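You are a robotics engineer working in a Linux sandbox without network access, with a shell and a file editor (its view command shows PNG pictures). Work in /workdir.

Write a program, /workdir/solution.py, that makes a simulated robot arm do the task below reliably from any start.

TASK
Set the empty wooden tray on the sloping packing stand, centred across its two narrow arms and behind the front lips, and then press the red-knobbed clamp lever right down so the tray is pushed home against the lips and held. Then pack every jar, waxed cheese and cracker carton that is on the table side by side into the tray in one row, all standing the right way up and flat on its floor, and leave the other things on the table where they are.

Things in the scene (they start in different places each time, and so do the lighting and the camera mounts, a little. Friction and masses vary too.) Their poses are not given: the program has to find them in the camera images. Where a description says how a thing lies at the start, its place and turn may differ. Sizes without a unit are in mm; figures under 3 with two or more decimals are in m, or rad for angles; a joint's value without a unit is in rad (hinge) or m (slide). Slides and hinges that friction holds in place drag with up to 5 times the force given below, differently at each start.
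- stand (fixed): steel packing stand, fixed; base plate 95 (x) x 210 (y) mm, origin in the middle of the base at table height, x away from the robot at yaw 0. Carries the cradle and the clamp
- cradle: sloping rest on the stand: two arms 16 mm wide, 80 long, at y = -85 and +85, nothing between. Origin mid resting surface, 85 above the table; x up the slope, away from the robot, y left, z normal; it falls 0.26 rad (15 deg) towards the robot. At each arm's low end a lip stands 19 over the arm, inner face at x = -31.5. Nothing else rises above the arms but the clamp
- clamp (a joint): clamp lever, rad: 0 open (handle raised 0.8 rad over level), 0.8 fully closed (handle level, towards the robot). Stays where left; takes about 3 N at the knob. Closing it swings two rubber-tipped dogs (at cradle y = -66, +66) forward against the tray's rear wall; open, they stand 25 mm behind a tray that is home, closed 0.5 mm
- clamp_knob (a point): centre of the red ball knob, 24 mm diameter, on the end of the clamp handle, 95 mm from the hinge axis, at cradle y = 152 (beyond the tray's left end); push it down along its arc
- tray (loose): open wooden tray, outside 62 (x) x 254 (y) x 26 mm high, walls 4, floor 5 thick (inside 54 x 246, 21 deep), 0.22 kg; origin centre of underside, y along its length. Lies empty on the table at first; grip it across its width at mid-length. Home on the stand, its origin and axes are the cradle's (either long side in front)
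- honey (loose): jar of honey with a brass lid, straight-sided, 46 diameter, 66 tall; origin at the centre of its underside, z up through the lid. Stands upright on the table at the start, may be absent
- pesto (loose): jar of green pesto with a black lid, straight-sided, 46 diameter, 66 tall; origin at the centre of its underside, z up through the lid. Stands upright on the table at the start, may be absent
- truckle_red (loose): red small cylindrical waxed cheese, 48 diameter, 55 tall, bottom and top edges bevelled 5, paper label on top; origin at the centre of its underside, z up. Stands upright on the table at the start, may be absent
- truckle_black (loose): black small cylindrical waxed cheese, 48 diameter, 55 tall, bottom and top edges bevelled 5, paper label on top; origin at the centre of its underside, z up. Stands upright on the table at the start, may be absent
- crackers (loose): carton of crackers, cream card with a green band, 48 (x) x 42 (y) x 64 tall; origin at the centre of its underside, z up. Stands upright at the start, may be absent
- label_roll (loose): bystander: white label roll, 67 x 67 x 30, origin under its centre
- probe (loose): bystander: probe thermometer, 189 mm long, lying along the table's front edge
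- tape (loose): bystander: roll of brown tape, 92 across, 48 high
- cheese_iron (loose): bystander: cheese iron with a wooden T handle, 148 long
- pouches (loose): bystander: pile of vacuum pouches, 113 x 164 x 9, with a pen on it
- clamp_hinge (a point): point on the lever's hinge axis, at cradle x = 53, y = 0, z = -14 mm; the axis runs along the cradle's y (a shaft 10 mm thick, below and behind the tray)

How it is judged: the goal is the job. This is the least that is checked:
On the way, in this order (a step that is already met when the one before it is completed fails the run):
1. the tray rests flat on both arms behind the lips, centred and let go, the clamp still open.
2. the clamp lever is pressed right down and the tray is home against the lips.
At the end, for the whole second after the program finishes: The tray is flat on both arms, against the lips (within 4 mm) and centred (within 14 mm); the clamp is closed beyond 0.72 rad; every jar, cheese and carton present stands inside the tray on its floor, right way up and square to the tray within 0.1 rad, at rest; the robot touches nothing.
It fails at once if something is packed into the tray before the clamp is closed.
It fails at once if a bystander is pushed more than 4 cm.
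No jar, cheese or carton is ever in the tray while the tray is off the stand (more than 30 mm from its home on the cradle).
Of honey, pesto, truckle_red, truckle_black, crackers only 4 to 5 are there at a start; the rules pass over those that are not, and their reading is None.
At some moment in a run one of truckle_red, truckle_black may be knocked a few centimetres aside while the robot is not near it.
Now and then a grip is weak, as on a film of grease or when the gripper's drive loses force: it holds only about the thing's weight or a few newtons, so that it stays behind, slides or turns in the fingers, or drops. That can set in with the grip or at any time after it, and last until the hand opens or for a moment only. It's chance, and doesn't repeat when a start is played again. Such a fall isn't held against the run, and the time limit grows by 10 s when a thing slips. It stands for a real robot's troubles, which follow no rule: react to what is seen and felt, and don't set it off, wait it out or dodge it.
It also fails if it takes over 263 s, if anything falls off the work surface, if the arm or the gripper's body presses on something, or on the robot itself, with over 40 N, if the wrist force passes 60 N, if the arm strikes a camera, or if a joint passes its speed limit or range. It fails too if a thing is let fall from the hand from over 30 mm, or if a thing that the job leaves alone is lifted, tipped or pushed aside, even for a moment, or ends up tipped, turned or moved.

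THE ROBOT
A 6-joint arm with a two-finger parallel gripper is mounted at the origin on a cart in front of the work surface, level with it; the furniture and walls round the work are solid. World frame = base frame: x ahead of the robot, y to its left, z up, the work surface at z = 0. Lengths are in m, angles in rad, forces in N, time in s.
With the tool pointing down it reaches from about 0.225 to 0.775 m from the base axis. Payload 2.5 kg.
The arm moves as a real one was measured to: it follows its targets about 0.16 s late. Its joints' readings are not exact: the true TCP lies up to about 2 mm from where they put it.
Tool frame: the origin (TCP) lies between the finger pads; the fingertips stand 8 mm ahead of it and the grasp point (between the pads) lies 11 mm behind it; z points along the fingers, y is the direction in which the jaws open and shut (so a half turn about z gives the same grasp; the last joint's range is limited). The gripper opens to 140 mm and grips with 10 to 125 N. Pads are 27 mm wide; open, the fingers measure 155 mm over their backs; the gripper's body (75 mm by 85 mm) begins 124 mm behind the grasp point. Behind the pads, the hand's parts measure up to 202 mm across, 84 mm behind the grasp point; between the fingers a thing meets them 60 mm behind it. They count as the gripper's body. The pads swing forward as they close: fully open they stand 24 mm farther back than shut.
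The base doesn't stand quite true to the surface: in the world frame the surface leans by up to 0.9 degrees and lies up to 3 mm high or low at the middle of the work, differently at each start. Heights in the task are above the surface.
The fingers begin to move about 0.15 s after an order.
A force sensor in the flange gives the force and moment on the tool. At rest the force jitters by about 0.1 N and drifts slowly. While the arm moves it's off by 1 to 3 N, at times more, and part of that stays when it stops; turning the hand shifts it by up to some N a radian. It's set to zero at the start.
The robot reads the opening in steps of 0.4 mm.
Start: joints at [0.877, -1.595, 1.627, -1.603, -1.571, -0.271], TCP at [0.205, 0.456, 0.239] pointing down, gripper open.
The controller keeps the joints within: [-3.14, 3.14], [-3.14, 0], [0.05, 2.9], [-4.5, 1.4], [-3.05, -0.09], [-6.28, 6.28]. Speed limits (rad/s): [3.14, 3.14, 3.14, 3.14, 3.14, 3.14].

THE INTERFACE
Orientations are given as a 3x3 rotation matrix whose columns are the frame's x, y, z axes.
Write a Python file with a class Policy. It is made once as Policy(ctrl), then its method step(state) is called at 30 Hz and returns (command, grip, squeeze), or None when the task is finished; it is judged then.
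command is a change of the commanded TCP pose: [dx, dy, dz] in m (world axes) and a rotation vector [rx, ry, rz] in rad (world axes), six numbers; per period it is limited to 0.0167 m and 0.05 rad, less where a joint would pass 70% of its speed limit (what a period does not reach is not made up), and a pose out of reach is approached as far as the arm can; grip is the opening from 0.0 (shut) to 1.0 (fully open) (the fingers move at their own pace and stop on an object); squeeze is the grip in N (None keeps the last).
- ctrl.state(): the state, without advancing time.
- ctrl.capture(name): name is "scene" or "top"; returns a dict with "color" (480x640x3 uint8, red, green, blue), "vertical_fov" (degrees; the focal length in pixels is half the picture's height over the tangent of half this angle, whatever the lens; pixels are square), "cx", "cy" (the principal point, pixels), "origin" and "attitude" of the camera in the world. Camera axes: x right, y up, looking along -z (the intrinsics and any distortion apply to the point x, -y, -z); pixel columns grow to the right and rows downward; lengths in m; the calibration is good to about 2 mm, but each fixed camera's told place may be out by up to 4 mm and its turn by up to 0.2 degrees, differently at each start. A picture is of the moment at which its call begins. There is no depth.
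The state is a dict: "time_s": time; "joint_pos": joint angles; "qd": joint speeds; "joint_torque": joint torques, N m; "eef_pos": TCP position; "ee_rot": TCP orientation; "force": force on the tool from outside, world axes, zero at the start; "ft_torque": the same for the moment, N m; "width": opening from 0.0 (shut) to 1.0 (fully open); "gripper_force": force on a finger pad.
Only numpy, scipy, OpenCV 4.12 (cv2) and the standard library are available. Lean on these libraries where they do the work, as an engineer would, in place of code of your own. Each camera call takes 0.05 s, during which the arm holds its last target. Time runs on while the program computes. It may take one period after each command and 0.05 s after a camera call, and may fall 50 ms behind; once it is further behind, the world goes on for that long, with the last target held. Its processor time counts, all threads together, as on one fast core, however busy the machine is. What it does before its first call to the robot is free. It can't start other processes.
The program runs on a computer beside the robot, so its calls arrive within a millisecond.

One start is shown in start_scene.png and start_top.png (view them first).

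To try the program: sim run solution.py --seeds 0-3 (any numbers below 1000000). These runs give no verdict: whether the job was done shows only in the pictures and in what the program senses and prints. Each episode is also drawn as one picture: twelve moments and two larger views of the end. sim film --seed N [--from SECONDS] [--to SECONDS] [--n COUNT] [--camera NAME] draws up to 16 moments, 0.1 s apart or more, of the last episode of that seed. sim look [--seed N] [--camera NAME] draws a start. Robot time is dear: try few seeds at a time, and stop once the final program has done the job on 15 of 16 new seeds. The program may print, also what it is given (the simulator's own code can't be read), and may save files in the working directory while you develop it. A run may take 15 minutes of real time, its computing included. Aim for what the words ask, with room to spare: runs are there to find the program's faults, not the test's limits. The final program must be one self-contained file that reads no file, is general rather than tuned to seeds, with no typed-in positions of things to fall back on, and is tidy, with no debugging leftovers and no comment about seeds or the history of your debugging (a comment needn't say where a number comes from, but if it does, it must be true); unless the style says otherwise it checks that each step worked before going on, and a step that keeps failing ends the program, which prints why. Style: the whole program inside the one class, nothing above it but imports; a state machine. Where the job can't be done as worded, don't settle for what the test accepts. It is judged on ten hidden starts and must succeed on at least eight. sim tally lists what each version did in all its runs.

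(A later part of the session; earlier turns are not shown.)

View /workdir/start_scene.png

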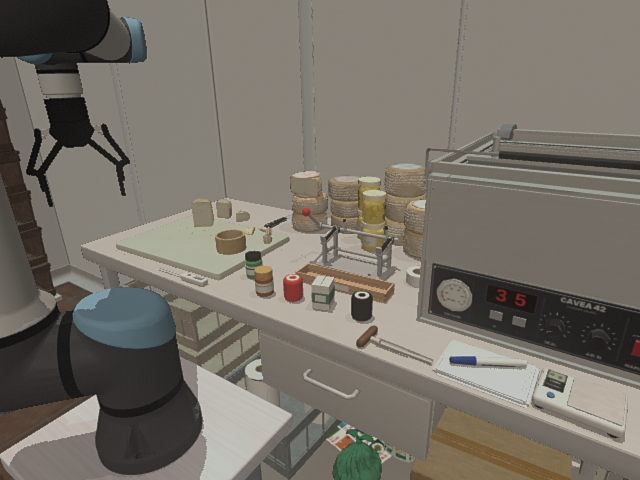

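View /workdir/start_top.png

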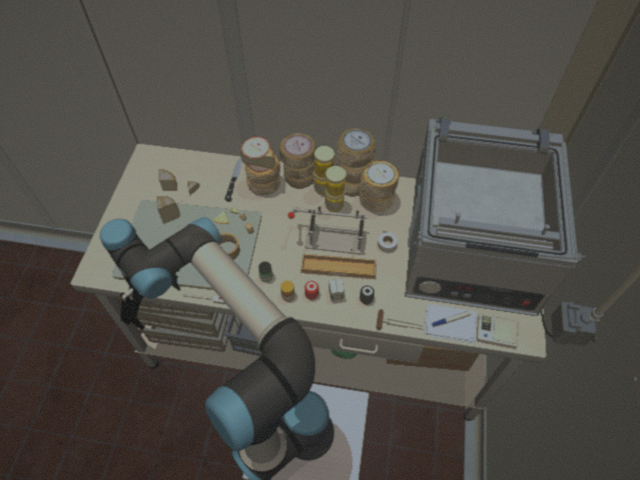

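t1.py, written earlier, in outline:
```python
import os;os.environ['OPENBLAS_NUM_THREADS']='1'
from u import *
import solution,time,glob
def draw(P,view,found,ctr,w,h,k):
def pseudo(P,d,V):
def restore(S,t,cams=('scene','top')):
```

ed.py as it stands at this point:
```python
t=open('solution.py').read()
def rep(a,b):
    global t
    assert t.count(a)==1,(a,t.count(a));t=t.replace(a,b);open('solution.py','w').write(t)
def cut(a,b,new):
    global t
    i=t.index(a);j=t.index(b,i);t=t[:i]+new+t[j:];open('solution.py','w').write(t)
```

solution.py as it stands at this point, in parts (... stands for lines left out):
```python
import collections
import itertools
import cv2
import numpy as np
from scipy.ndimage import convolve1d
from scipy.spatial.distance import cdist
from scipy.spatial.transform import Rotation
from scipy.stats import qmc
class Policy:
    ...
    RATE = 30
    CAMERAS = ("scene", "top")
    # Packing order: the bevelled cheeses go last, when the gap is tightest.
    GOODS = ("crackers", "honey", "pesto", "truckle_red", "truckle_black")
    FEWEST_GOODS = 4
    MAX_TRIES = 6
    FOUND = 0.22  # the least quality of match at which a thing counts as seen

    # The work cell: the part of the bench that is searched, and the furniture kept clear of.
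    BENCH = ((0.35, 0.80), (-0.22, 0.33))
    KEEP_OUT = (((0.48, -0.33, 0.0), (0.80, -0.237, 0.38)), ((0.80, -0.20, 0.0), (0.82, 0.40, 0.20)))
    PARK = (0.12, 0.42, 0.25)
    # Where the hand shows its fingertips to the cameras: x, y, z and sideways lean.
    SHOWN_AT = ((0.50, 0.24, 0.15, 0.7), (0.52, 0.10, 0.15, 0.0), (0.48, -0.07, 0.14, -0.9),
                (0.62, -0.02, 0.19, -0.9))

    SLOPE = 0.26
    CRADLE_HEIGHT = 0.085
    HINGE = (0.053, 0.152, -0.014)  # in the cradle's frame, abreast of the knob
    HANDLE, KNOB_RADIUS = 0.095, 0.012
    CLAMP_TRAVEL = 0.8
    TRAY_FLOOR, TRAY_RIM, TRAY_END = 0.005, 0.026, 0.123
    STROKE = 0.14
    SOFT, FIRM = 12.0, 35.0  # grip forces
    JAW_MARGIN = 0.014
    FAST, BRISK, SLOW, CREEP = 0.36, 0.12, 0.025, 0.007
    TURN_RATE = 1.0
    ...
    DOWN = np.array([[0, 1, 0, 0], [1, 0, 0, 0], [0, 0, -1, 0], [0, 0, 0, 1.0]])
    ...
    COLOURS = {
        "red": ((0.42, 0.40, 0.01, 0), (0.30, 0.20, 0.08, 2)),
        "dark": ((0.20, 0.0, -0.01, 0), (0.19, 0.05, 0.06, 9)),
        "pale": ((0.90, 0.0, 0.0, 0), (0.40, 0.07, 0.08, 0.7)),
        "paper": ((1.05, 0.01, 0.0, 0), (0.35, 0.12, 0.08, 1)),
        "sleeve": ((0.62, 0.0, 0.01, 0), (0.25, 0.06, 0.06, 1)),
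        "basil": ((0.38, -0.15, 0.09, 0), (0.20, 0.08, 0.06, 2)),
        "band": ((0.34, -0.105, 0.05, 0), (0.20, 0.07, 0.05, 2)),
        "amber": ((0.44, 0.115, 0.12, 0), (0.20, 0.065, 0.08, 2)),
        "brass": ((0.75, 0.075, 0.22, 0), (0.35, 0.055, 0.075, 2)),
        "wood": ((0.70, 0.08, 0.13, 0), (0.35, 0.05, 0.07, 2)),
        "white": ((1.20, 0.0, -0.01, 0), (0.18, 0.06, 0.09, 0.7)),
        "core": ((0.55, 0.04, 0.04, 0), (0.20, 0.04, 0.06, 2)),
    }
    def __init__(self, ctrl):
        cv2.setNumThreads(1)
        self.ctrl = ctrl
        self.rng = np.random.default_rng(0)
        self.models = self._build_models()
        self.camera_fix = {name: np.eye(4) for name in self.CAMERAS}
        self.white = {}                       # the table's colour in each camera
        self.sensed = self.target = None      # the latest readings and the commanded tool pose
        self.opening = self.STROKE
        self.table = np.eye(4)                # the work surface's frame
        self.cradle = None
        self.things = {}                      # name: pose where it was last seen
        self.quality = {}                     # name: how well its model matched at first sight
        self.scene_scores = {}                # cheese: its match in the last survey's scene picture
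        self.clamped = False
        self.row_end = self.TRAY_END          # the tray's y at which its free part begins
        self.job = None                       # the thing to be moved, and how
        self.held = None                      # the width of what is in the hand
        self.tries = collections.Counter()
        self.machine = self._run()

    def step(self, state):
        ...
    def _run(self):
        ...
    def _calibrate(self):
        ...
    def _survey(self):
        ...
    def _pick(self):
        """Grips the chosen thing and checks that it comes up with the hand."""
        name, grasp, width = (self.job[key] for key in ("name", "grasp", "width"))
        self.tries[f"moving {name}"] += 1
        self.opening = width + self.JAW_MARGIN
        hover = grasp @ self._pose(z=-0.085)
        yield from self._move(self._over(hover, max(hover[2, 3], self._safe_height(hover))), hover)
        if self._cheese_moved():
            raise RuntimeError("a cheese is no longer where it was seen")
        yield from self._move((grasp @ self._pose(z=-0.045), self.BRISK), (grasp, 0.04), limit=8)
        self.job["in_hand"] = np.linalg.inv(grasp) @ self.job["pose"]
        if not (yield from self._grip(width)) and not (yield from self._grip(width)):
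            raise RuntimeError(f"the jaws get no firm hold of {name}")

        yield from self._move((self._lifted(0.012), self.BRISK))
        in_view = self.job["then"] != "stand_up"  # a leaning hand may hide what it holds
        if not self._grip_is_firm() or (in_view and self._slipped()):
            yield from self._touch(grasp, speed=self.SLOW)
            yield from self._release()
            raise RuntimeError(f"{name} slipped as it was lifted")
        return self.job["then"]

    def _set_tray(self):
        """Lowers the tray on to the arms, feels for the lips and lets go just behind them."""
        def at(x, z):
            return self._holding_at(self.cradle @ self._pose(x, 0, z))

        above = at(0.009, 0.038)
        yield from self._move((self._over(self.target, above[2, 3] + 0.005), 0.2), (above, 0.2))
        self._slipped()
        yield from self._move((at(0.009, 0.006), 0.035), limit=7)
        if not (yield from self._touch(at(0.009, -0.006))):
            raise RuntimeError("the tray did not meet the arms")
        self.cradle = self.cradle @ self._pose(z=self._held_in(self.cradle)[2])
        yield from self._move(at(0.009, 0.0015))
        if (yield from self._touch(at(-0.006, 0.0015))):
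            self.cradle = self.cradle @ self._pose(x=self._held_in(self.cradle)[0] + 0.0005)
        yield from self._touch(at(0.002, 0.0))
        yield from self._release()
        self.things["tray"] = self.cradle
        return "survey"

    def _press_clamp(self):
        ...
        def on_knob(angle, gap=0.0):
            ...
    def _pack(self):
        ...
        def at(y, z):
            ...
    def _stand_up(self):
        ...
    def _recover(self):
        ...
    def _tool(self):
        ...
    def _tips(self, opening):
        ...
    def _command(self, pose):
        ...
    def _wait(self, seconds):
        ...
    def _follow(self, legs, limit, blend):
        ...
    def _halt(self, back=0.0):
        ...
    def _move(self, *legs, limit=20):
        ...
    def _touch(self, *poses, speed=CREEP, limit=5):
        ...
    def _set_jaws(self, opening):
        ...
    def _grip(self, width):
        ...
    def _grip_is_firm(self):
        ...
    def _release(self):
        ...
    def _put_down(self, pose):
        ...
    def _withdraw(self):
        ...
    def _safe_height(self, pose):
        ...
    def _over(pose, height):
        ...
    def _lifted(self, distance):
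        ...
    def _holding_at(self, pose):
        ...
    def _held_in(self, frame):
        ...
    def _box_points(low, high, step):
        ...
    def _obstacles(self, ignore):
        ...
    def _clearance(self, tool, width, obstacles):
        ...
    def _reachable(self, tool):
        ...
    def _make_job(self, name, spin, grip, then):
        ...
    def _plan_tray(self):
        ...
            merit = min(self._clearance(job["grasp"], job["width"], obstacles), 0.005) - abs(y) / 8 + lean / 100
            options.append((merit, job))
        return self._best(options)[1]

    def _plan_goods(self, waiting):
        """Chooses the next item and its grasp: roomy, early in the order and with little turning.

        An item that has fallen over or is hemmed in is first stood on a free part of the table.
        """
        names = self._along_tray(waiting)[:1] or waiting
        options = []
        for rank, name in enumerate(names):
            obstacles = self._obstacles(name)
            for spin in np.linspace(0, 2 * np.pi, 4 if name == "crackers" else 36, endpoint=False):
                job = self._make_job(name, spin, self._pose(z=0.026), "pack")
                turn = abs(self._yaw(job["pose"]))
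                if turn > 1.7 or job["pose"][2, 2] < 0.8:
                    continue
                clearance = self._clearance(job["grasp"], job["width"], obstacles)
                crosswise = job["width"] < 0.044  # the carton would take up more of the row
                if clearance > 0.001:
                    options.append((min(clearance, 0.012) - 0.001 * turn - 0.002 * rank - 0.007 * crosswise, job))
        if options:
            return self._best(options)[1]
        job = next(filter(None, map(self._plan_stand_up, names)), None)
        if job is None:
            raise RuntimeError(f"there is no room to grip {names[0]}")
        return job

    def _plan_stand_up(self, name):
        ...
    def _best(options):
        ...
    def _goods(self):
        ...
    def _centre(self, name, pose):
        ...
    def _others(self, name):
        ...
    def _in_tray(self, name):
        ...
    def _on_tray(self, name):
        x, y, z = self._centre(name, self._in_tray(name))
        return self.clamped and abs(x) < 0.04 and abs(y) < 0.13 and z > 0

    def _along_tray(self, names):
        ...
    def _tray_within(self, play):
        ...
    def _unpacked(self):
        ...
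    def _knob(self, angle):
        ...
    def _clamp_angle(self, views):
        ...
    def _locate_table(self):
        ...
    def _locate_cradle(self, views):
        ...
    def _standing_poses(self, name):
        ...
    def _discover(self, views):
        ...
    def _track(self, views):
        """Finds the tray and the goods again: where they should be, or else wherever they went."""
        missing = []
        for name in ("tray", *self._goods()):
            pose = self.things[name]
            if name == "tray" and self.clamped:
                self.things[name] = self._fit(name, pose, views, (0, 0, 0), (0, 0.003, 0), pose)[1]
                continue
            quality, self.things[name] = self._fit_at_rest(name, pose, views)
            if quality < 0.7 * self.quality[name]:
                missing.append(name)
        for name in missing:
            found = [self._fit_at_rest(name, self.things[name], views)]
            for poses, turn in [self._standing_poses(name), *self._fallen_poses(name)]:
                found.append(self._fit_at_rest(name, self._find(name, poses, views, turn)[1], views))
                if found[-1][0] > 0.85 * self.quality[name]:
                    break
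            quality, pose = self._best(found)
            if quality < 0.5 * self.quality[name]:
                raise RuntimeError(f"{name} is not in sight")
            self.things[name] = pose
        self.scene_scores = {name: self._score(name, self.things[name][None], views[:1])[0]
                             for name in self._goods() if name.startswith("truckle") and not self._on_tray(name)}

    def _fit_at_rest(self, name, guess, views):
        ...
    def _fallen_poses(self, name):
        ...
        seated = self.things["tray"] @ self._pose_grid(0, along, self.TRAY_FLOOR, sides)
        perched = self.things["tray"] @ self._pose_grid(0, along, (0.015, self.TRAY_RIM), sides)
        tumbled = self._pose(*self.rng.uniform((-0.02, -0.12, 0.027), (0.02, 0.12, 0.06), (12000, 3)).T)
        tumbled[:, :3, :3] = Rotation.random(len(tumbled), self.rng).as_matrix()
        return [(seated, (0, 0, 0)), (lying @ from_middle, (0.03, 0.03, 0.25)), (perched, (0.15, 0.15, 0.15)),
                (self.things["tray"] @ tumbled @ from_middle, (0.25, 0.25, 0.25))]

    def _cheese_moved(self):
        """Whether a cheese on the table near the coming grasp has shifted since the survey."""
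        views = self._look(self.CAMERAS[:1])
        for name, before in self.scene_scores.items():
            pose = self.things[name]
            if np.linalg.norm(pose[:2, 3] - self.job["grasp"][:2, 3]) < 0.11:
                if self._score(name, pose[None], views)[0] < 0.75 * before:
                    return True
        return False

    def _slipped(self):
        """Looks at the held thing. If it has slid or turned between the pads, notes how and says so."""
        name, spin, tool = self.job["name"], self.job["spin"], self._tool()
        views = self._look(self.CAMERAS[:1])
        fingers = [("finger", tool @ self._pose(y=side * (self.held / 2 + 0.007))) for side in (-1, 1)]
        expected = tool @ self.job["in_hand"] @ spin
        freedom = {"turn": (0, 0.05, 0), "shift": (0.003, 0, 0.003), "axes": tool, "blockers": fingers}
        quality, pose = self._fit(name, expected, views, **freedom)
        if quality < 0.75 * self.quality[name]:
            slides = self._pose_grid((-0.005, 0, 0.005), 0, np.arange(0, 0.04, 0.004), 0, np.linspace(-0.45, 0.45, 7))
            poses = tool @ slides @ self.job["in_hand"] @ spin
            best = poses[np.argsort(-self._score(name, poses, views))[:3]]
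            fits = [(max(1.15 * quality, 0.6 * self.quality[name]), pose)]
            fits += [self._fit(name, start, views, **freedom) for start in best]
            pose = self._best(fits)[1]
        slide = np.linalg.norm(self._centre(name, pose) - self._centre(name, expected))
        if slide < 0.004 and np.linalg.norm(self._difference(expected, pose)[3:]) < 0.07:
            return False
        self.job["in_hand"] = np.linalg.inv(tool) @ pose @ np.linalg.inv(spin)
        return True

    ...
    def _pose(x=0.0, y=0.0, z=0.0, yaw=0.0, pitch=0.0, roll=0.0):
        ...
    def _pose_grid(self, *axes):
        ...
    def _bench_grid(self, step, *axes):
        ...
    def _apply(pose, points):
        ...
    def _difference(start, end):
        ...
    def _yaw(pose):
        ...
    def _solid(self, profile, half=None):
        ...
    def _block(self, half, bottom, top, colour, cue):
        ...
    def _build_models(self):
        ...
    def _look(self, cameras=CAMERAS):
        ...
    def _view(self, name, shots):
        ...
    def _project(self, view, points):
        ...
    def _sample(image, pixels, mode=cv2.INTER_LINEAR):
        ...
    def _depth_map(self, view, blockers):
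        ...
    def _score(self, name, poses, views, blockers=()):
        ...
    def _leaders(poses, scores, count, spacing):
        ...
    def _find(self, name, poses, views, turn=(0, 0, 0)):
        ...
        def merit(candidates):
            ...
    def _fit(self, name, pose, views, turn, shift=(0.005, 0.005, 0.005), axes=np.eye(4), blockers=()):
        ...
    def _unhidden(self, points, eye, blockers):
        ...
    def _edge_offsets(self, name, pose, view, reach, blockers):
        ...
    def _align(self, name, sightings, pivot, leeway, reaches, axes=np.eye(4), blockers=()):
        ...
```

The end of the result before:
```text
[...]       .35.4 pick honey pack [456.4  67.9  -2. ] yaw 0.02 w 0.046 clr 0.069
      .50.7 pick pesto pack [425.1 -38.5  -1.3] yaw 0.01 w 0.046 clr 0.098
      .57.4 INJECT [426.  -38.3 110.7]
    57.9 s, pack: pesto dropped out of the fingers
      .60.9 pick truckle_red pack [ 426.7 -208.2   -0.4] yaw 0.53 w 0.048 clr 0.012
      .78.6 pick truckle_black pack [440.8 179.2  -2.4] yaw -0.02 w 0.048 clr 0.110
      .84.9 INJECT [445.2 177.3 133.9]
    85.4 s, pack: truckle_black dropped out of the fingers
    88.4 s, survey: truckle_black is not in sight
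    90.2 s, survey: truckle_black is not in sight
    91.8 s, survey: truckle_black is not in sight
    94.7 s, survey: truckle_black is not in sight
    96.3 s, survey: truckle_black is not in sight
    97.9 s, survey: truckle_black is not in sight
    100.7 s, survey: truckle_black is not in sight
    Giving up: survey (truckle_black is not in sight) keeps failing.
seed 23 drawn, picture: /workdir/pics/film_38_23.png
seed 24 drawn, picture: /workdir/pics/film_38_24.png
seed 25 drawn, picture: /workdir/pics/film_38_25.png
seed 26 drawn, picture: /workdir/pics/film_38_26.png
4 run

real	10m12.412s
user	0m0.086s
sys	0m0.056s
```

```bash
cd /workdir; python3 - <<'E'
from t1 import *
T=[]
for s,t in((25,88.7),(26,88.2),(23,999)):
    S,L=run(s);P,V=restore(S,t)
    try:P._track(V)
    except RuntimeError as e:print(e)
    T.append(np.hstack([draw(P,v,P.things,[.55,.08,.04],200,130,5) for v in V]))
    if s==25:
        print(P._in_tray('honey'));ob=P._obstacles('honey')
        print([round(1e3*P._clearance((j:=P._make_job('honey',sp,P._pose(z=.026),'pack'))['grasp'],j['width'],ob)) for sp in np.arange(18)*np.pi/18])
save('g.png',np.vstack(T))
E
```

View /workdir/g.png

```text
[[-0.437  0.07   0.897 -0.028]
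 [-0.143 -0.99   0.007  0.047]
 [ 0.888 -0.125  0.443  0.024]
 [ 0.     0.     0.     1.   ]]
[-17, -17, -16, -17, -17, -17, -17, -16, -14, -15, -17, -17, -17, -17, -16, -17, -17, -17]
truckle_black is not in sight
```

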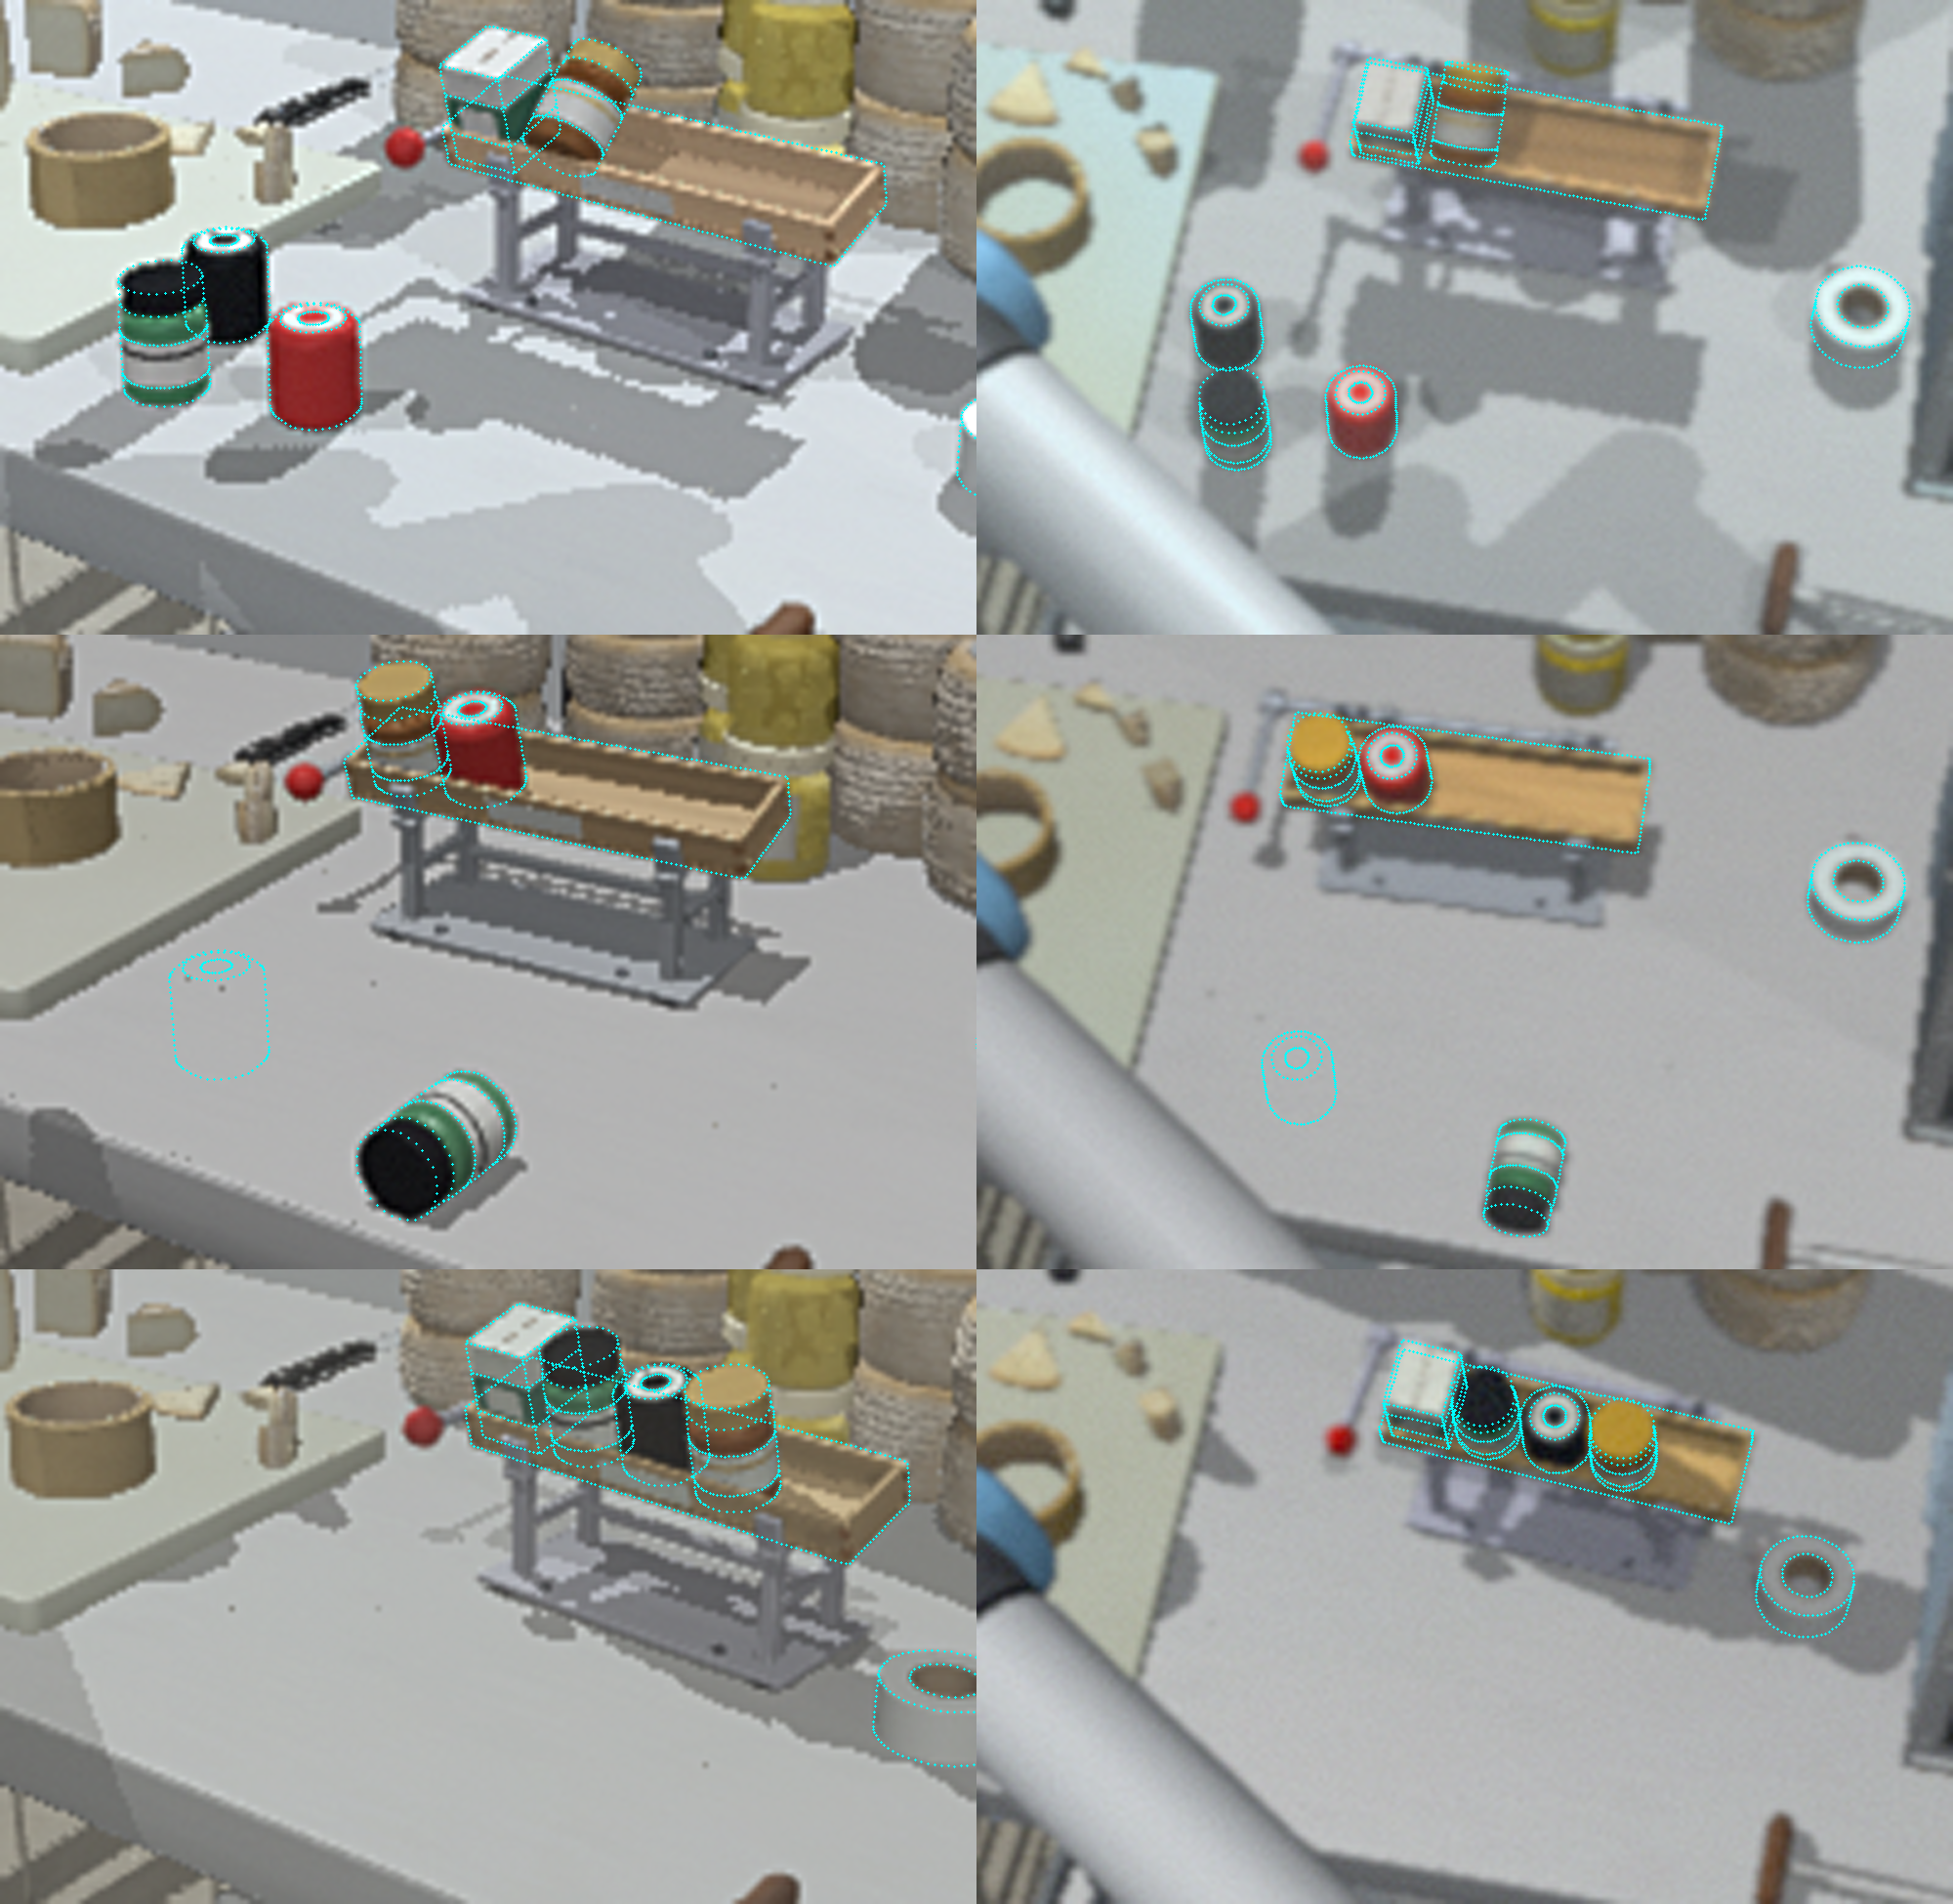

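```bash
cd /workdir; python3 - <<'E'
from ed import *
rep("BENCH = ((0.35, 0.80), (-0.22, 0.33))","BENCH = ((0.35, 0.80), (-0.29, 0.34))")
rep("(0.48, -0.33, 0.0)","(0.48, -0.40, 0.0)")
rep("self._pose(z=0.026), \"pack\"","self._pose(z=0.028), \"pack\"")
rep('''        job = next(filter(None, map(self._plan_stand_up, names)), None)''','''        neighbours = [name for name in self._along_tray(self._goods()) if name not in waiting][-1:]
        job = next(filter(None, map(self._plan_stand_up, names + neighbours * self._on_tray(names[0]))), None)''')
rep('''is first stood on a free part of the table.
''','''is first stood on a free part of the table;
        if the row's last item is in the way, that one is taken out before it.
''')
rep("return self.clamped and abs(x) < 0.04 and abs(y) < 0.13 and z > 0","return bool(self.clamped and abs(x) < 0.04 and abs(y) < 0.13 and z > 0)")
cut('        in_view = self.job','            yield from self._touch(grasp','''        if self.job["then"] != "stand_up":  # a leaning hand may hide what it holds
            self._slipped()
        risen = (self._tool() @ self.job["in_hand"] - self.job["pose"])[2, 3]
        if risen < 0.007 or not self._grip_is_firm():
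''')
cut('''        if not (yield from self._touch(at(0.009, -0.006)''','''        yield from self._release()''','''        if (yield from self._touch(at(0.009, -0.006))):
            self.cradle = self.cradle @ self._pose(z=np.clip(self._held_in(self.cradle)[2], -0.003, 0.003))
            yield from self._move(at(0.009, 0.0015))
            if (yield from self._touch(at(-0.006, 0.0015))):
                self.cradle = self.cradle @ self._pose(x=self._held_in(self.cradle)[0] + 0.0005)
            yield from self._touch(at(0.002, 0.0))
        elif not self._slipped():  # a weak grip slides down the tray rather than feel the arms
            raise RuntimeError("the tray did not meet the arms")
''')
cut("    def _cheese_moved","    def _slipped",'''    def _cheese_moved(self):
        """Whether a cheese near the coming grasp seems to have shifted since the survey.

        The hand or its shadow can make it seem so: a place that a survey has since confirmed is trusted.
        """
        views = self._look(self.CAMERAS[:1])
        for name, before in self.scene_scores.items():
            pose = self.things[name]
            near = np.linalg.norm(pose[:2, 3] - self.job["grasp"][:2, 3]) < 0.14
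            confirmed = name in self.doubted and np.linalg.norm(pose[:3, 3] - self.doubted[name]) < 0.004
            if near and not confirmed and self._score(name, pose[None], views)[0] < 0.75 * before:
                self.doubted[name] = pose[:3, 3]
                return True
        return False

''')
rep("        self.clamped = False\n","        self.doubted = {}                     # cheese: its place when it last seemed to have moved\n        self.clamped = False\n")
rep('"a cheese is no longer where it was seen"','"a cheese seems to have moved"')
rep('''                raise RuntimeError(f"{name} is not in sight")
''','''                raise RuntimeError(f"{name} is not in sight")
            strayed = np.linalg.norm(self._centre(name, pose) - self._centre(name, self.things[name]))
            print(f"{self.sensed['time_s']:.1f} s, survey: searched for {name}, found {strayed * 1000:.0f} mm away")
''')
E
sed -n 1,720p solution.py; awk 'length>120' solution.py
```

```text
import collections
import itertools

import cv2
import numpy as np
from scipy.ndimage import convolve1d
from scipy.spatial.distance import cdist
from scipy.spatial.transform import Rotation
from scipy.stats import qmc


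class Policy:
    """Sets the tray on the packing stand, clamps it and packs the goods into it in one row.

    A state machine: each state is a generator that yields commands and returns the next state.

        calibrate -> survey
        survey    -> pick | press_clamp | done
        pick      -> set_tray | pack | stand_up
        set_tray, press_clamp, pack, stand_up, recover -> survey

    Survey looks at the whole bench, which checks the step before it and decides the next one.
    A state that fails raises RuntimeError, which leads to recover, or ends the program if it
    keeps happening. Poses are 4x4 matrices, in metres unless a comment says otherwise.
    """

    RATE = 30
    CAMERAS = ("scene", "top")
    # Packing order: the bevelled cheeses go last, when the gap is tightest.
    GOODS = ("crackers", "honey", "pesto", "truckle_red", "truckle_black")
    FEWEST_GOODS = 4
    MAX_TRIES = 6
    FOUND = 0.22  # the least quality of match at which a thing counts as seen

    # The work cell: the part of the bench that is searched, and the furniture kept clear of.
    BENCH = ((0.35, 0.80), (-0.29, 0.34))
    KEEP_OUT = (((0.48, -0.40, 0.0), (0.80, -0.237, 0.38)), ((0.80, -0.20, 0.0), (0.82, 0.40, 0.20)))
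    PARK = (0.12, 0.42, 0.25)
    # Where the hand shows its fingertips to the cameras: x, y, z and sideways lean.
    SHOWN_AT = ((0.50, 0.24, 0.15, 0.7), (0.52, 0.10, 0.15, 0.0), (0.48, -0.07, 0.14, -0.9),
                (0.62, -0.02, 0.19, -0.9))

    SLOPE = 0.26
    CRADLE_HEIGHT = 0.085
    HINGE = (0.053, 0.152, -0.014)  # in the cradle's frame, abreast of the knob
    HANDLE, KNOB_RADIUS = 0.095, 0.012
    CLAMP_TRAVEL = 0.8
    TRAY_FLOOR, TRAY_RIM, TRAY_END = 0.005, 0.026, 0.123

    STROKE = 0.14
    SOFT, FIRM = 12.0, 35.0  # grip forces
    JAW_MARGIN = 0.014
    FAST, BRISK, SLOW, CREEP = 0.36, 0.12, 0.025, 0.007
    TURN_RATE = 1.0
    # The tool pointing down, its jaws along x.
    DOWN = np.array([[0, 1, 0, 0], [1, 0, 0, 0], [0, 0, -1, 0], [0, 0, 0, 1.0]])

    # Mean and spread of brightness, red against green, green against blue and likeness to the
    # surroundings; the bare table is (1, 0, 0, 1).
    COLOURS = {
        "red": ((0.42, 0.40, 0.01, 0), (0.30, 0.20, 0.08, 2)),
        "dark": ((0.20, 0.0, -0.01, 0), (0.19, 0.05, 0.06, 9)),
        "pale": ((0.90, 0.0, 0.0, 0), (0.40, 0.07, 0.08, 0.7)),
        "paper": ((1.05, 0.01, 0.0, 0), (0.35, 0.12, 0.08, 1)),
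        "sleeve": ((0.62, 0.0, 0.01, 0), (0.25, 0.06, 0.06, 1)),
        "basil": ((0.38, -0.15, 0.09, 0), (0.20, 0.08, 0.06, 2)),
        "band": ((0.34, -0.105, 0.05, 0), (0.20, 0.07, 0.05, 2)),
        "amber": ((0.44, 0.115, 0.12, 0), (0.20, 0.065, 0.08, 2)),
        "brass": ((0.75, 0.075, 0.22, 0), (0.35, 0.055, 0.075, 2)),
        "wood": ((0.70, 0.08, 0.13, 0), (0.35, 0.05, 0.07, 2)),
        "white": ((1.20, 0.0, -0.01, 0), (0.18, 0.06, 0.09, 0.7)),
        "core": ((0.55, 0.04, 0.04, 0), (0.20, 0.04, 0.06, 2)),
    }

    def __init__(self, ctrl):
        cv2.setNumThreads(1)
        self.ctrl = ctrl
        self.rng = np.random.default_rng(0)
        self.models = self._build_models()
        self.camera_fix = {name: np.eye(4) for name in self.CAMERAS}
        self.white = {}                       # the table's colour in each camera
        self.sensed = self.target = None      # the latest readings and the commanded tool pose
        self.opening = self.STROKE
        self.table = np.eye(4)                # the work surface's frame
        self.cradle = None
        self.things = {}                      # name: pose where it was last seen
        self.quality = {}                     # name: how well its model matched at first sight
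        self.scene_scores = {}                # cheese: its match in the last survey's scene picture
        self.doubted = {}                     # cheese: its place when it last seemed to have moved
        self.clamped = False
        self.row_end = self.TRAY_END          # the tray's y at which its free part begins
        self.job = None                       # the thing to be moved, and how
        self.held = None                      # the width of what is in the hand
        self.tries = collections.Counter()
        self.machine = self._run()

    def step(self, state):
        self.sensed = state
        return next(self.machine, None)

    # -------------------------------------------------------------------- states

    def _run(self):
        states = {"calibrate": self._calibrate, "survey": self._survey, "pick": self._pick,
                  "set_tray": self._set_tray, "press_clamp": self._press_clamp, "pack": self._pack,
                  "stand_up": self._stand_up, "recover": self._recover}
        self.target = self._tool()
        state = "calibrate"
        while state != "done":
            try:
                state = yield from states[state]()
            except RuntimeError as fault:
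                print(f"{self.sensed['time_s']:.1f} s, {state}: {fault}")
                self.tries[f"{state} ({fault})"] += 1
                state = state if state == "calibrate" else "recover"
            for task, count in self.tries.items():
                if count > self.MAX_TRIES:
                    print(f"Giving up: {task} keeps failing.")
                    return
        print("Done: the tray is clamped and holds", ", ".join(self._goods()))

    def _calibrate(self):
        """Corrects both cameras' poses so that they see the fingertips where the arm says they are."""
        self.opening = 0.0
        self._look()  # notes the table's colour before the arm covers it
        stops = []
        for x, y, z, lean in self.SHOWN_AT:
            yield from self._move(self._pose(x, y, z, roll=lean) @ self.DOWN)
            stops.append((self._tool(), self._look()))
        for index, name in enumerate(self.CAMERAS):
            sightings = [(tool, views[index]) for tool, views in stops]
            eye = sightings[0][1]["eye"]
            motion, support = self._align("fingertips", sightings, eye, np.full(6, 0.001), (6, 4, 3, 2, 1.5, 1.5))
            if support < 0.4:
                raise RuntimeError(f"the {name} camera does not see the fingertips")
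            self.camera_fix[name] = np.linalg.inv(motion) @ self.camera_fix[name]
        return "survey"

    def _survey(self):
        """Looks at everything with the arm out of the way and chooses what to do next."""
        yield from self._withdraw()
        views = self._look()
        if self.cradle is None:
            self._discover(views)
            self._locate_table()
            self._locate_cradle(views)
        self._track(views)
        if not self.clamped:
            if not self._tray_within(0.02):
                self.job = self._plan_tray()
                return "pick"
            if self._clamp_angle(views) < 0.75 or not self._tray_within(0.004):
                return "press_clamp"
            self.clamped = True
        if not self._unpacked():
            self._discover(views)
        waiting = self._unpacked()
        if waiting:
            self.job = self._plan_goods(waiting)
            return "pick"
        if len(self._goods()) < self.FEWEST_GOODS:
            raise RuntimeError("some of the goods were never seen")
        if not self._tray_within(0.004) or self._clamp_angle(views) < 0.73:
            raise RuntimeError("the tray is no longer clamped at home")
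        return "done"

    def _pick(self):
        """Grips the chosen thing and checks that it comes up with the hand."""
        name, grasp, width = (self.job[key] for key in ("name", "grasp", "width"))
        self.tries[f"moving {name}"] += 1
        self.opening = width + self.JAW_MARGIN
        hover = grasp @ self._pose(z=-0.085)
        yield from self._move(self._over(hover, max(hover[2, 3], self._safe_height(hover))), hover)
        if self._cheese_moved():
            raise RuntimeError("a cheese seems to have moved")
        yield from self._move((grasp @ self._pose(z=-0.045), self.BRISK), (grasp, 0.04), limit=8)
        self.job["in_hand"] = np.linalg.inv(grasp) @ self.job["pose"]
        if not (yield from self._grip(width)) and not (yield from self._grip(width)):
            raise RuntimeError(f"the jaws get no firm hold of {name}")

        yield from self._move((self._lifted(0.012), self.BRISK))
        if self.job["then"] != "stand_up":  # a leaning hand may hide what it holds
            self._slipped()
        risen = (self._tool() @ self.job["in_hand"] - self.job["pose"])[2, 3]
        if risen < 0.007 or not self._grip_is_firm():
            yield from self._touch(grasp, speed=self.SLOW)
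            yield from self._release()
            raise RuntimeError(f"{name} slipped as it was lifted")
        return self.job["then"]

    def _set_tray(self):
        """Lowers the tray on to the arms, feels for the lips and lets go just behind them."""
        def at(x, z):
            return self._holding_at(self.cradle @ self._pose(x, 0, z))

        above = at(0.009, 0.038)
        yield from self._move((self._over(self.target, above[2, 3] + 0.005), 0.2), (above, 0.2))
        self._slipped()
        yield from self._move((at(0.009, 0.006), 0.035), limit=7)
        if (yield from self._touch(at(0.009, -0.006))):
            self.cradle = self.cradle @ self._pose(z=np.clip(self._held_in(self.cradle)[2], -0.003, 0.003))
            yield from self._move(at(0.009, 0.0015))
            if (yield from self._touch(at(-0.006, 0.0015))):
                self.cradle = self.cradle @ self._pose(x=self._held_in(self.cradle)[0] + 0.0005)
            yield from self._touch(at(0.002, 0.0))
        elif not self._slipped():  # a weak grip slides down the tray rather than feel the arms
            raise RuntimeError("the tray did not meet the arms")
        yield from self._release()
        self.things["tray"] = self.cradle
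        return "survey"

    def _press_clamp(self):
        """Pushes the knob down its arc with the shut fingertips until the lever meets its stop."""
        def on_knob(angle, gap=0.0):
            x, y, z = self._knob(angle)[:3, 3]
            top = self._pose(x, y, z + self.KNOB_RADIUS + self._tips(0) + gap, self._yaw(self.cradle))
            rolled = self.KNOB_RADIUS * (angle - 0.3)  # the ball rolls along the fingertips as it turns
            return top @ self._pose(x=-rolled, yaw=np.pi / 2) @ self.DOWN

        self.tries["closing the clamp"] += 1
        self.opening = 0.0
        yield from self._move(on_knob(0, 0.05), (on_knob(0, 0.006), self.BRISK))
        arc = [(on_knob(angle), self.SLOW) for angle in np.linspace(0, self.CLAMP_TRAVEL - 0.05, 12)]
        yield from self._move(*arc, limit=35)
        yield from self._touch(on_knob(self.CLAMP_TRAVEL, -0.005), limit=10)
        return "survey"

    def _pack(self):
        """Lowers the held item into the free part of the tray and slides it up to the row."""
        name, tray = self.job["name"], self.things["tray"]

        def at(y, z):
            return self._holding_at(tray @ self._pose(0, y, z))

        half = self.models[name]["bounds"][1, int(self.held > 0.044)]
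        room = self.row_end + self.TRAY_END - 2 * half
        slot = self.row_end - half - min(0.0006, room / 2)
        entry = self.row_end - half - min(0.006, room / 2)

        above = at(entry - 0.002, self.TRAY_RIM + 0.022)
        forward = self._pose(y=-0.075)
        if self._on_tray(name):
            way_out = [(self._lifted(0.045), self.BRISK), (self._lifted(0.045) @ forward, self.BRISK)]
        else:
            way_out = [(self._over(self.target, above[2, 3]), 0.28)]
        yield from self._move(*way_out, above @ forward, (above, 0.25))
        self._slipped()
        for sideways in (0.0, 0.002, -0.002):
            shift = self._pose(y=sideways)
            way_in = [at(entry, z) @ shift for z in (self.TRAY_RIM + 0.008, self.TRAY_FLOOR + 0.003)]
            if sideways:
                yield from self._move((way_in[0], self.SLOW))
            yield from self._touch(*way_in, speed=self.SLOW, limit=7)
            if self._held_in(tray)[2] < self.TRAY_RIM - 0.010:
                break
        else:
            raise RuntimeError(f"{name} does not go into the tray")
        yield from self._touch(at(slot, self.TRAY_FLOOR + 0.003) @ shift)
        yield from self._touch(self._pose(*(-0.007 * tray[:3, 2])) @ self.target, limit=4)
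        self.things[name] = self._tool() @ self.job["in_hand"] @ self.job["spin"]
        yield from self._release()
        return "survey"

    def _stand_up(self):
        """Sets a fallen item on a free part of the table, upright or else lying ready to be righted."""
        goal = self._holding_at(self.job["goal"])
        height = self._safe_height(self.target) + 0.03
        level = self._pose(*goal[:2, 3], height) @ self.DOWN
        yield from self._move((self._over(self.target, height), 0.2), level, self._over(goal, 0.14),
                              (self._pose(z=0.022) @ goal, self.BRISK))
        yield from self._put_down(self.job["goal"])
        return "survey"

    def _recover(self):
        """Puts back whatever is still in the hand."""
        yield from self._halt(0.004)
        if self.held:
            height = max(self.target[2, 3], self.job["grasp"][2, 3]) + 0.05
            yield from self._move((self._over(self.target, height), self.BRISK))
            yield from self._move(self._over(self._lifted(0.035), height), (self._lifted(0.035), self.BRISK))
            yield from self._put_down(self.job["pose"])
        return "survey"

    # -------------------------------------------------------------------- motion

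    def _tool(self):
        pose = np.eye(4)
        pose[:3, :3], pose[:3, 3] = self.sensed["ee_rot"], self.sensed["eef_pos"]
        return pose

    def _tips(self, opening):
        """How far the fingertips stand ahead of the TCP; they swing back as the jaws open."""
        return 0.008 - 0.024 * (opening / self.STROKE) ** 2.4

    def _command(self, pose):
        """One control period."""
        change, self.target = self._difference(self.target, pose), pose
        yield change, self.opening / self.STROKE, self.FIRM if self.held else self.SOFT
        if self.held and self.sensed["width"] * self.STROKE < self.held - 0.010:
            self.held, self.opening = None, self.held + self.JAW_MARGIN
            raise RuntimeError(f"{self.job['name']} dropped out of the fingers")

    def _wait(self, seconds):
        for _ in range(round(seconds * self.RATE)):
            yield from self._command(self.target)

    def _follow(self, legs, limit, blend):
        """Follows (pose, speed) legs, smoothed over `blend` periods. True if a force stopped it."""
        path = [self.target] * (blend // 2 + 1)
< truncated lines 310-466 >
...f._obstacles("tray")
        options = []
        for y, lean in itertools.product((0, -0.008, 0.008, -0.016, 0.016), (0, -0.13, -0.26)):
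            job = self._make_job("tray", 0, self._pose(0, y, 0.005, roll=lean * np.sign(y)), "set_tray")
            merit = min(self._clearance(job["grasp"], job["width"], obstacles), 0.005) - abs(y) / 8 + lean / 100
            options.append((merit, job))
        return self._best(options)[1]

    def _plan_goods(self, waiting):
        """Chooses the next item and its grasp: roomy, early in the order and with little turning.

        An item that has fallen over or is hemmed in is first stood on a free part of the table;
        if the row's last item is in the way, that one is taken out before it.
        """
        names = self._along_tray(waiting)[:1] or waiting
        options = []
        for rank, name in enumerate(names):
            obstacles = self._obstacles(name)
            for spin in np.linspace(0, 2 * np.pi, 4 if name == "crackers" else 36, endpoint=False):
                job = self._make_job(name, spin, self._pose(z=0.028), "pack")
                turn = abs(self._yaw(job["pose"]))
                if turn > 1.7 or job["pose"][2, 2] < 0.8:
                    continue
                clearance = self._clearance(job["grasp"], job["width"], obstacles)
                crosswise = job["width"] < 0.044  # the carton would take up more of the row
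                if clearance > 0.001:
                    options.append((min(clearance, 0.012) - 0.001 * turn - 0.002 * rank - 0.007 * crosswise, job))
        if options:
            return self._best(options)[1]
        neighbours = [name for name in self._along_tray(self._goods()) if name not in waiting][-1:]
        job = next(filter(None, map(self._plan_stand_up, names + neighbours * self._on_tray(names[0]))), None)
        if job is None:
            raise RuntimeError(f"there is no room to grip {names[0]}")
        return job

    def _plan_stand_up(self, name):
        """A leaning grasp on a fallen item and a place where the hand, leaning the other way, can
        stand it up; failing that, a place to lay it with its top towards open space."""
        obstacles = self._obstacles(name)
        middle = self.models[name]["bounds"][1, 2] / 2
        level = np.arctan2(self.things[name][2, 1], self.things[name][2, 0])
        jobs = []
        for quarter, lean in itertools.product(range(4), np.arange(-12, 12) * np.pi / 12):
            grip = self._pose(z=middle, roll=lean) @ self._pose(z=-0.012)
            job = self._make_job(name, quarter * np.pi / 2 + level * (name != "crackers"), grip, "stand_up")
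            if abs(job["grasp"][2, 1]) < 0.35 and self._reachable(job["grasp"]):
                clearance = self._clearance(job["grasp"], job["width"], obstacles)
                if clearance > -0.001:
                    jobs.append((min(clearance, 0.012) - 0.01 * job["grasp"][2, 2], job))
        jobs = [job for _, job in sorted(jobs, key=lambda option: -option[0])]

        spots = self.table @ self._pose_grid(np.arange(0.44, 0.54, 0.03), np.arange(-0.1, 0.23, 0.02))
        room = cdist(spots[:, :2, 3], obstacles[:, :2]).min(1)
        spots = spots[np.argsort(-room)[:15]]
        upright = [self._pose(yaw=yaw) for yaw in np.arange(12) * np.pi / 6]
        lying = [self._pose(z=0.023, yaw=yaw, roll=-np.pi / 2) @ self._pose(z=-middle, yaw=flip)
                 for yaw in (0, 0.8, np.pi) for flip in (0, np.pi)]
        for attitudes in (upright, lying):
            for attitude, job, spot in itertools.product(attitudes, jobs, spots):
                tool = spot @ attitude @ np.linalg.inv(job["pose"]) @ job["grasp"]
                if self._reachable(tool) and self._clearance(tool, job["width"], obstacles) > 0.015:
                    return {**job, "goal": spot @ attitude}
        return None

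    # --------------------------------------------------------- state of the bench

    @staticmethod
    def _best(options):
        """The (merit, thing) pair with the highest merit."""
        return max(options, key=lambda option: option[0])

    def _goods(self):
        return [name for name in self.GOODS if name in self.things]

    def _centre(self, name, pose):
        return (pose @ np.append(self.models[name]["bounds"].mean(0), 1))[..., :3]

    def _others(self, name):
        return [(other, pose) for other, pose in self.things.items() if other != name]

    def _in_tray(self, name):
        return np.linalg.inv(self.things["tray"]) @ self.things[name]

    def _on_tray(self, name):
        x, y, z = self._centre(name, self._in_tray(name))
        return bool(self.clamped and abs(x) < 0.04 and abs(y) < 0.13 and z > 0)

    def _along_tray(self, names):
        """Those of the named goods that are on the tray, from left to right."""
        return sorted(filter(self._on_tray, names), key=lambda name: -self._centre(name, self._in_tray(name))[1])

    def _tray_within(self, play):
        """Whether the tray lies flat and centred on the arms, at most `play` from the lips."""
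        tray = np.linalg.inv(self.cradle) @ self.things["tray"]
        return (abs(tray[:3, 3]) < (play, 0.010, 0.004)).all() and tray[0, 3] > -0.005 and tray[2, 2] > np.cos(0.08)

    def _unpacked(self):
        """The goods that do not yet stand in a close row from the tray's left end; updates row_end."""
        waiting = self._goods()
        spare = 2 * self.TRAY_END - sum(2 * self.models[name]["bounds"][1, 1] for name in waiting)
        self.row_end = self.TRAY_END
        for name in self._along_tray(waiting):
            pose = self._in_tray(name)
            size = self.models[name]["bounds"][1]
            _, y, z = self._centre(name, pose)
            half = size[int(abs(pose[1, 1]) > 0.7)]
            gap = self.row_end - y - half
            spare -= gap + 2 * (half - size[1])
            seated = pose[2, 2] > np.cos(0.09) and abs(z - size[2] / 2 - self.TRAY_FLOOR) < 0.004
            if not seated or gap > 0.008 or (gap > 0.003 and spare < 0.003 and len(waiting) > 1):
                break
            waiting.remove(name)
            self.row_end = y - half
        return waiting

    def _knob(self, angle):
        raised = self.CLAMP_TRAVEL - angle + self.SLOPE
        return self.cradle @ self._pose(*self.HINGE, pitch=raised) @ self._pose(x=-self.HANDLE)

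    def _clamp_angle(self, views):
        angles = np.arange(0, self.CLAMP_TRAVEL + 0.1, 0.005)
        return angles[self._score("knob", self._knob(angles), views).argmax()]

    def _locate_table(self):
        """Fits the table's plane to the things that stand on it."""
        feet = np.array([pose[:3, 3] for pose in self.things.values()])
        spread = feet - feet.mean(0)
        slope = np.linalg.solve(spread[:, :2].T @ spread[:, :2] + 0.01 * np.eye(2), spread[:, :2].T @ spread[:, 2])
        self.table = self._pose(z=feet.mean(0) @ (*-slope, 1), pitch=-slope[0], roll=slope[1])

    def _locate_cradle(self, views):
        """Finds the knob, then the stand's turn and the lever's angle that put the dogs' rubber
        tips and the arms' pads on dark spots of the pictures."""
        quality, knob = self._find("knob", self._bench_grid(0.01, 0.15), views)
        if quality < self.FOUND:
            raise RuntimeError("the clamp's knob is not in sight")
        yaw, angle = (a.ravel() for a in np.meshgrid(np.arange(-0.5, 0.5, 0.003), np.arange(-0.02, 0.25, 0.01)))
        at_knob = self.table @ self._pose(*np.linalg.solve(self.table, knob)[:3, 3], yaw, self.CLAMP_TRAVEL - angle)
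        levers = at_knob @ self._pose(self.HANDLE, -self.HINGE[1], pitch=-self.CLAMP_TRAVEL)
        cradles = levers @ self._pose(pitch=angle - self.SLOPE) @ self._pose(-self.HINGE[0], 0, -self.HINGE[2])
        tips = levers[:, None] @ self._pose_grid(-0.002, (-0.066, 0.066), 0.030)
        pads = cradles[:, None] @ self._pose_grid((0, 0.015, 0.03), (-0.085, 0.085))
        contrast = 0
        for view, spots in itertools.product(views, (tips, pads)):
            light = view["tint"][..., 0]
            dimple = cv2.GaussianBlur(light, None, 3) - cv2.GaussianBlur(light, None, 0.8)
            contrast += self._sample(dimple, self._project(view, spots[..., :3, 3])).mean(1)
        if contrast.max() < 0.3:
            raise RuntimeError("the stand is not in sight")
        self.cradle = cradles[contrast.argmax()]

    def _standing_poses(self, name):
        """Poses that cover the table for a thing the right way up, and how freely each may turn."""
        if name == "crackers":
            return self._bench_grid(0.007, 0, np.arange(8) * np.pi / 8), (0, 0, 0.2)
        if name == "tray":
            return self._bench_grid(0.015, 0, np.linspace(-0.75, 0.75, 11)), (0, 0, 0.05)
        return self._bench_grid(0.008), (0, 0, 0)

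    def _discover(self, views):
        """Searches the table for the things that have not been seen yet, the most distinct first."""
        for name in ("truckle_red", "truckle_black", "pesto", "honey", "label_roll", "crackers", "tray"):
            if name not in self.things:
                poses, turn = self._standing_poses(name)
                quality, pose = self._find(name, poses, views, turn)
                if quality > self.FOUND:
                    self.things[name], self.quality[name] = pose, quality
        if "tray" not in self.things or not self._goods():
            raise RuntimeError("the tray or the goods are not in sight")

    def _track(self, views):
        """Finds the tray and the goods again: where they should be, or else wherever they went."""
        missing = []
        for name in ("tray", *self._goods()):
            pose = self.things[name]
            if name == "tray" and self.clamped:
                self.things[name] = self._fit(name, pose, views, (0, 0, 0), (0, 0.003, 0), pose)[1]
                continue
            quality, self.things[name] = self._fit_at_rest(name, pose, views)
            if quality < 0.7 * self.quality[name]:
                missing.append(name)
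        for name in missing:
            found = [self._fit_at_rest(name, self.things[name], views)]
            for poses, turn in [self._standing_poses(name), *self._fallen_poses(name)]:
                found.append(self._fit_at_rest(name, self._find(name, poses, views, turn)[1], views))
                if found[-1][0] > 0.85 * self.quality[name]:
                    break
            quality, pose = self._best(found)
            if quality < 0.5 * self.quality[name]:
                raise RuntimeError(f"{name} is not in sight")
            strayed = np.linalg.norm(self._centre(name, pose) - self._centre(name, self.things[name]))
            print(f"{self.sensed['time_s']:.1f} s, survey: searched for {name}, found {strayed * 1000:.0f} mm away")
            self.things[name] = pose
        self.scene_scores = {name: self._score(name, self.things[name][None], views[:1])[0]
                             for name in self._goods() if name.startswith("truckle") and not self._on_tray(name)}

    def _fit_at_rest(self, name, guess, views):
        """Fits a thing squarely on its support, unless the pictures clearly show it otherwise."""
        quality, free = self._fit(name, guess, views, (0.02, 0.02, 0.05))
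        askew = (0.82 * quality, free)
        shelf = self.cradle if name == "tray" else self.things["tray"] @ self._pose(z=self.TRAY_FLOOR)
        for pose, support in itertools.product((free, guess), (self.table, shelf)):
            on = np.linalg.solve(support, pose)
            if on[2, 2] > np.cos(0.05 if name == "tray" else 0.12) and abs(on[2, 3]) < 0.005:
                start = support @ self._pose(*on[:2, 3], 0, self._yaw(on))
                square = self._fit(name, start, views, (0, 0, 0.05), (0.005, 0.005, 0.0003), support)
                return square if pose is free else self._best([square, askew])
        return askew

    def _fallen_poses(self, name):
        """The families of poses in which a dropped thing may lie, and how freely each may turn."""
        if name == "tray":
            span = np.arange(-0.04, 0.041, 0.01)
            seated = self.cradle @ self._pose_grid((0, 0.01, 0.02), span)
            perched = self.cradle @ self._pose_grid(span, span, 0.01, (-0.15, 0, 0.15), (0, 0.3))
            propped = self._bench_grid(0.02, (0.01, 0.04), (-0.2, 0, 0.2), (-0.4, 0.4), (-0.3, 0, 0.3))
            return [(seated, (0, 0, 0)), (perched, (0.05, 0.1, 0.05)), (propped, (0.1, 0.2, 0.1))]
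        from_middle = self._pose(z=-self.models[name]["bounds"][1, 2] / 2)
        sides = (0, np.pi / 2) if name == "crackers" else (0,)
        lying = self._bench_grid(0.012, 0.025, np.arange(10) * np.pi / 5, np.pi / 2)
        lying = np.concatenate([lying @ self._pose(yaw=side) for side in sides])
        along = np.arange(-0.11, 0.11, 0.005)
        seated = self.things["tray"] @ self._pose_grid(0, along, self.TRAY_FLOOR, sides)
        perched = self.things["tray"] @ self._pose_grid(0, along, (0.015, self.TRAY_RIM), sides)
        tumbled = self._pose(*self.rng.uniform((-0.02, -0.12, 0.027), (0.02, 0.12, 0.06), (12000, 3)).T)
        tumbled[:, :3, :3] = Rotation.random(len(tumbled), self.rng).as_matrix()
        return [(seated, (0, 0, 0)), (lying @ from_middle, (0.03, 0.03, 0.25)), (perched, (0.15, 0.15, 0.15)),
                (self.things["tray"] @ tumbled @ from_middle, (0.25, 0.25, 0.25))]

    def _cheese_moved(self):
        """Whether a cheese near the coming grasp seems to have shifted since the survey.

        The hand or its shadow can make it seem so: a place that a survey has since confirmed is trusted.
        """
        views = self._look(self.CAMERAS[:1])
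        for name, before in self.scene_scores.items():
            pose = self.things[name]
            near = np.linalg.norm(pose[:2, 3] - self.job["grasp"][:2, 3]) < 0.14
            confirmed = name in self.doubted and np.linalg.norm(pose[:3, 3] - self.doubted[name]) < 0.004
            if near and not confirmed and self._score(name, pose[None], views)[0] < 0.75 * before:
                self.doubted[name] = pose[:3, 3]
                return True
        return False

    def _slipped(self):
        """Looks at the held thing. If it has slid or turned between the pads, notes how and says so."""
        name, spin, tool = self.job["name"], self.job["spin"], self._tool()
        views = self._look(self.CAMERAS[:1])
        fingers = [("finger", tool @ self._pose(y=side * (self.held / 2 + 0.007))) for side in (-1, 1)]
        expected = tool @ self.job["in_hand"] @ spin
        freedom = {"turn": (0, 0.05, 0), "shift": (0.003, 0, 0.003), "axes": tool, "blockers": fingers}
        quality, pose = self._fit(name, expected, views, **freedom)
        if quality < 0.75 * self.quality[name]:
            slides = self._pose_grid((-0.005, 0, 0.005), 0, np.arange(0, 0.04, 0.004), 0, np.linspace(-0.45, 0.45, 7))
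            poses = tool @ slides @ self.job["in_hand"] @ spin
```

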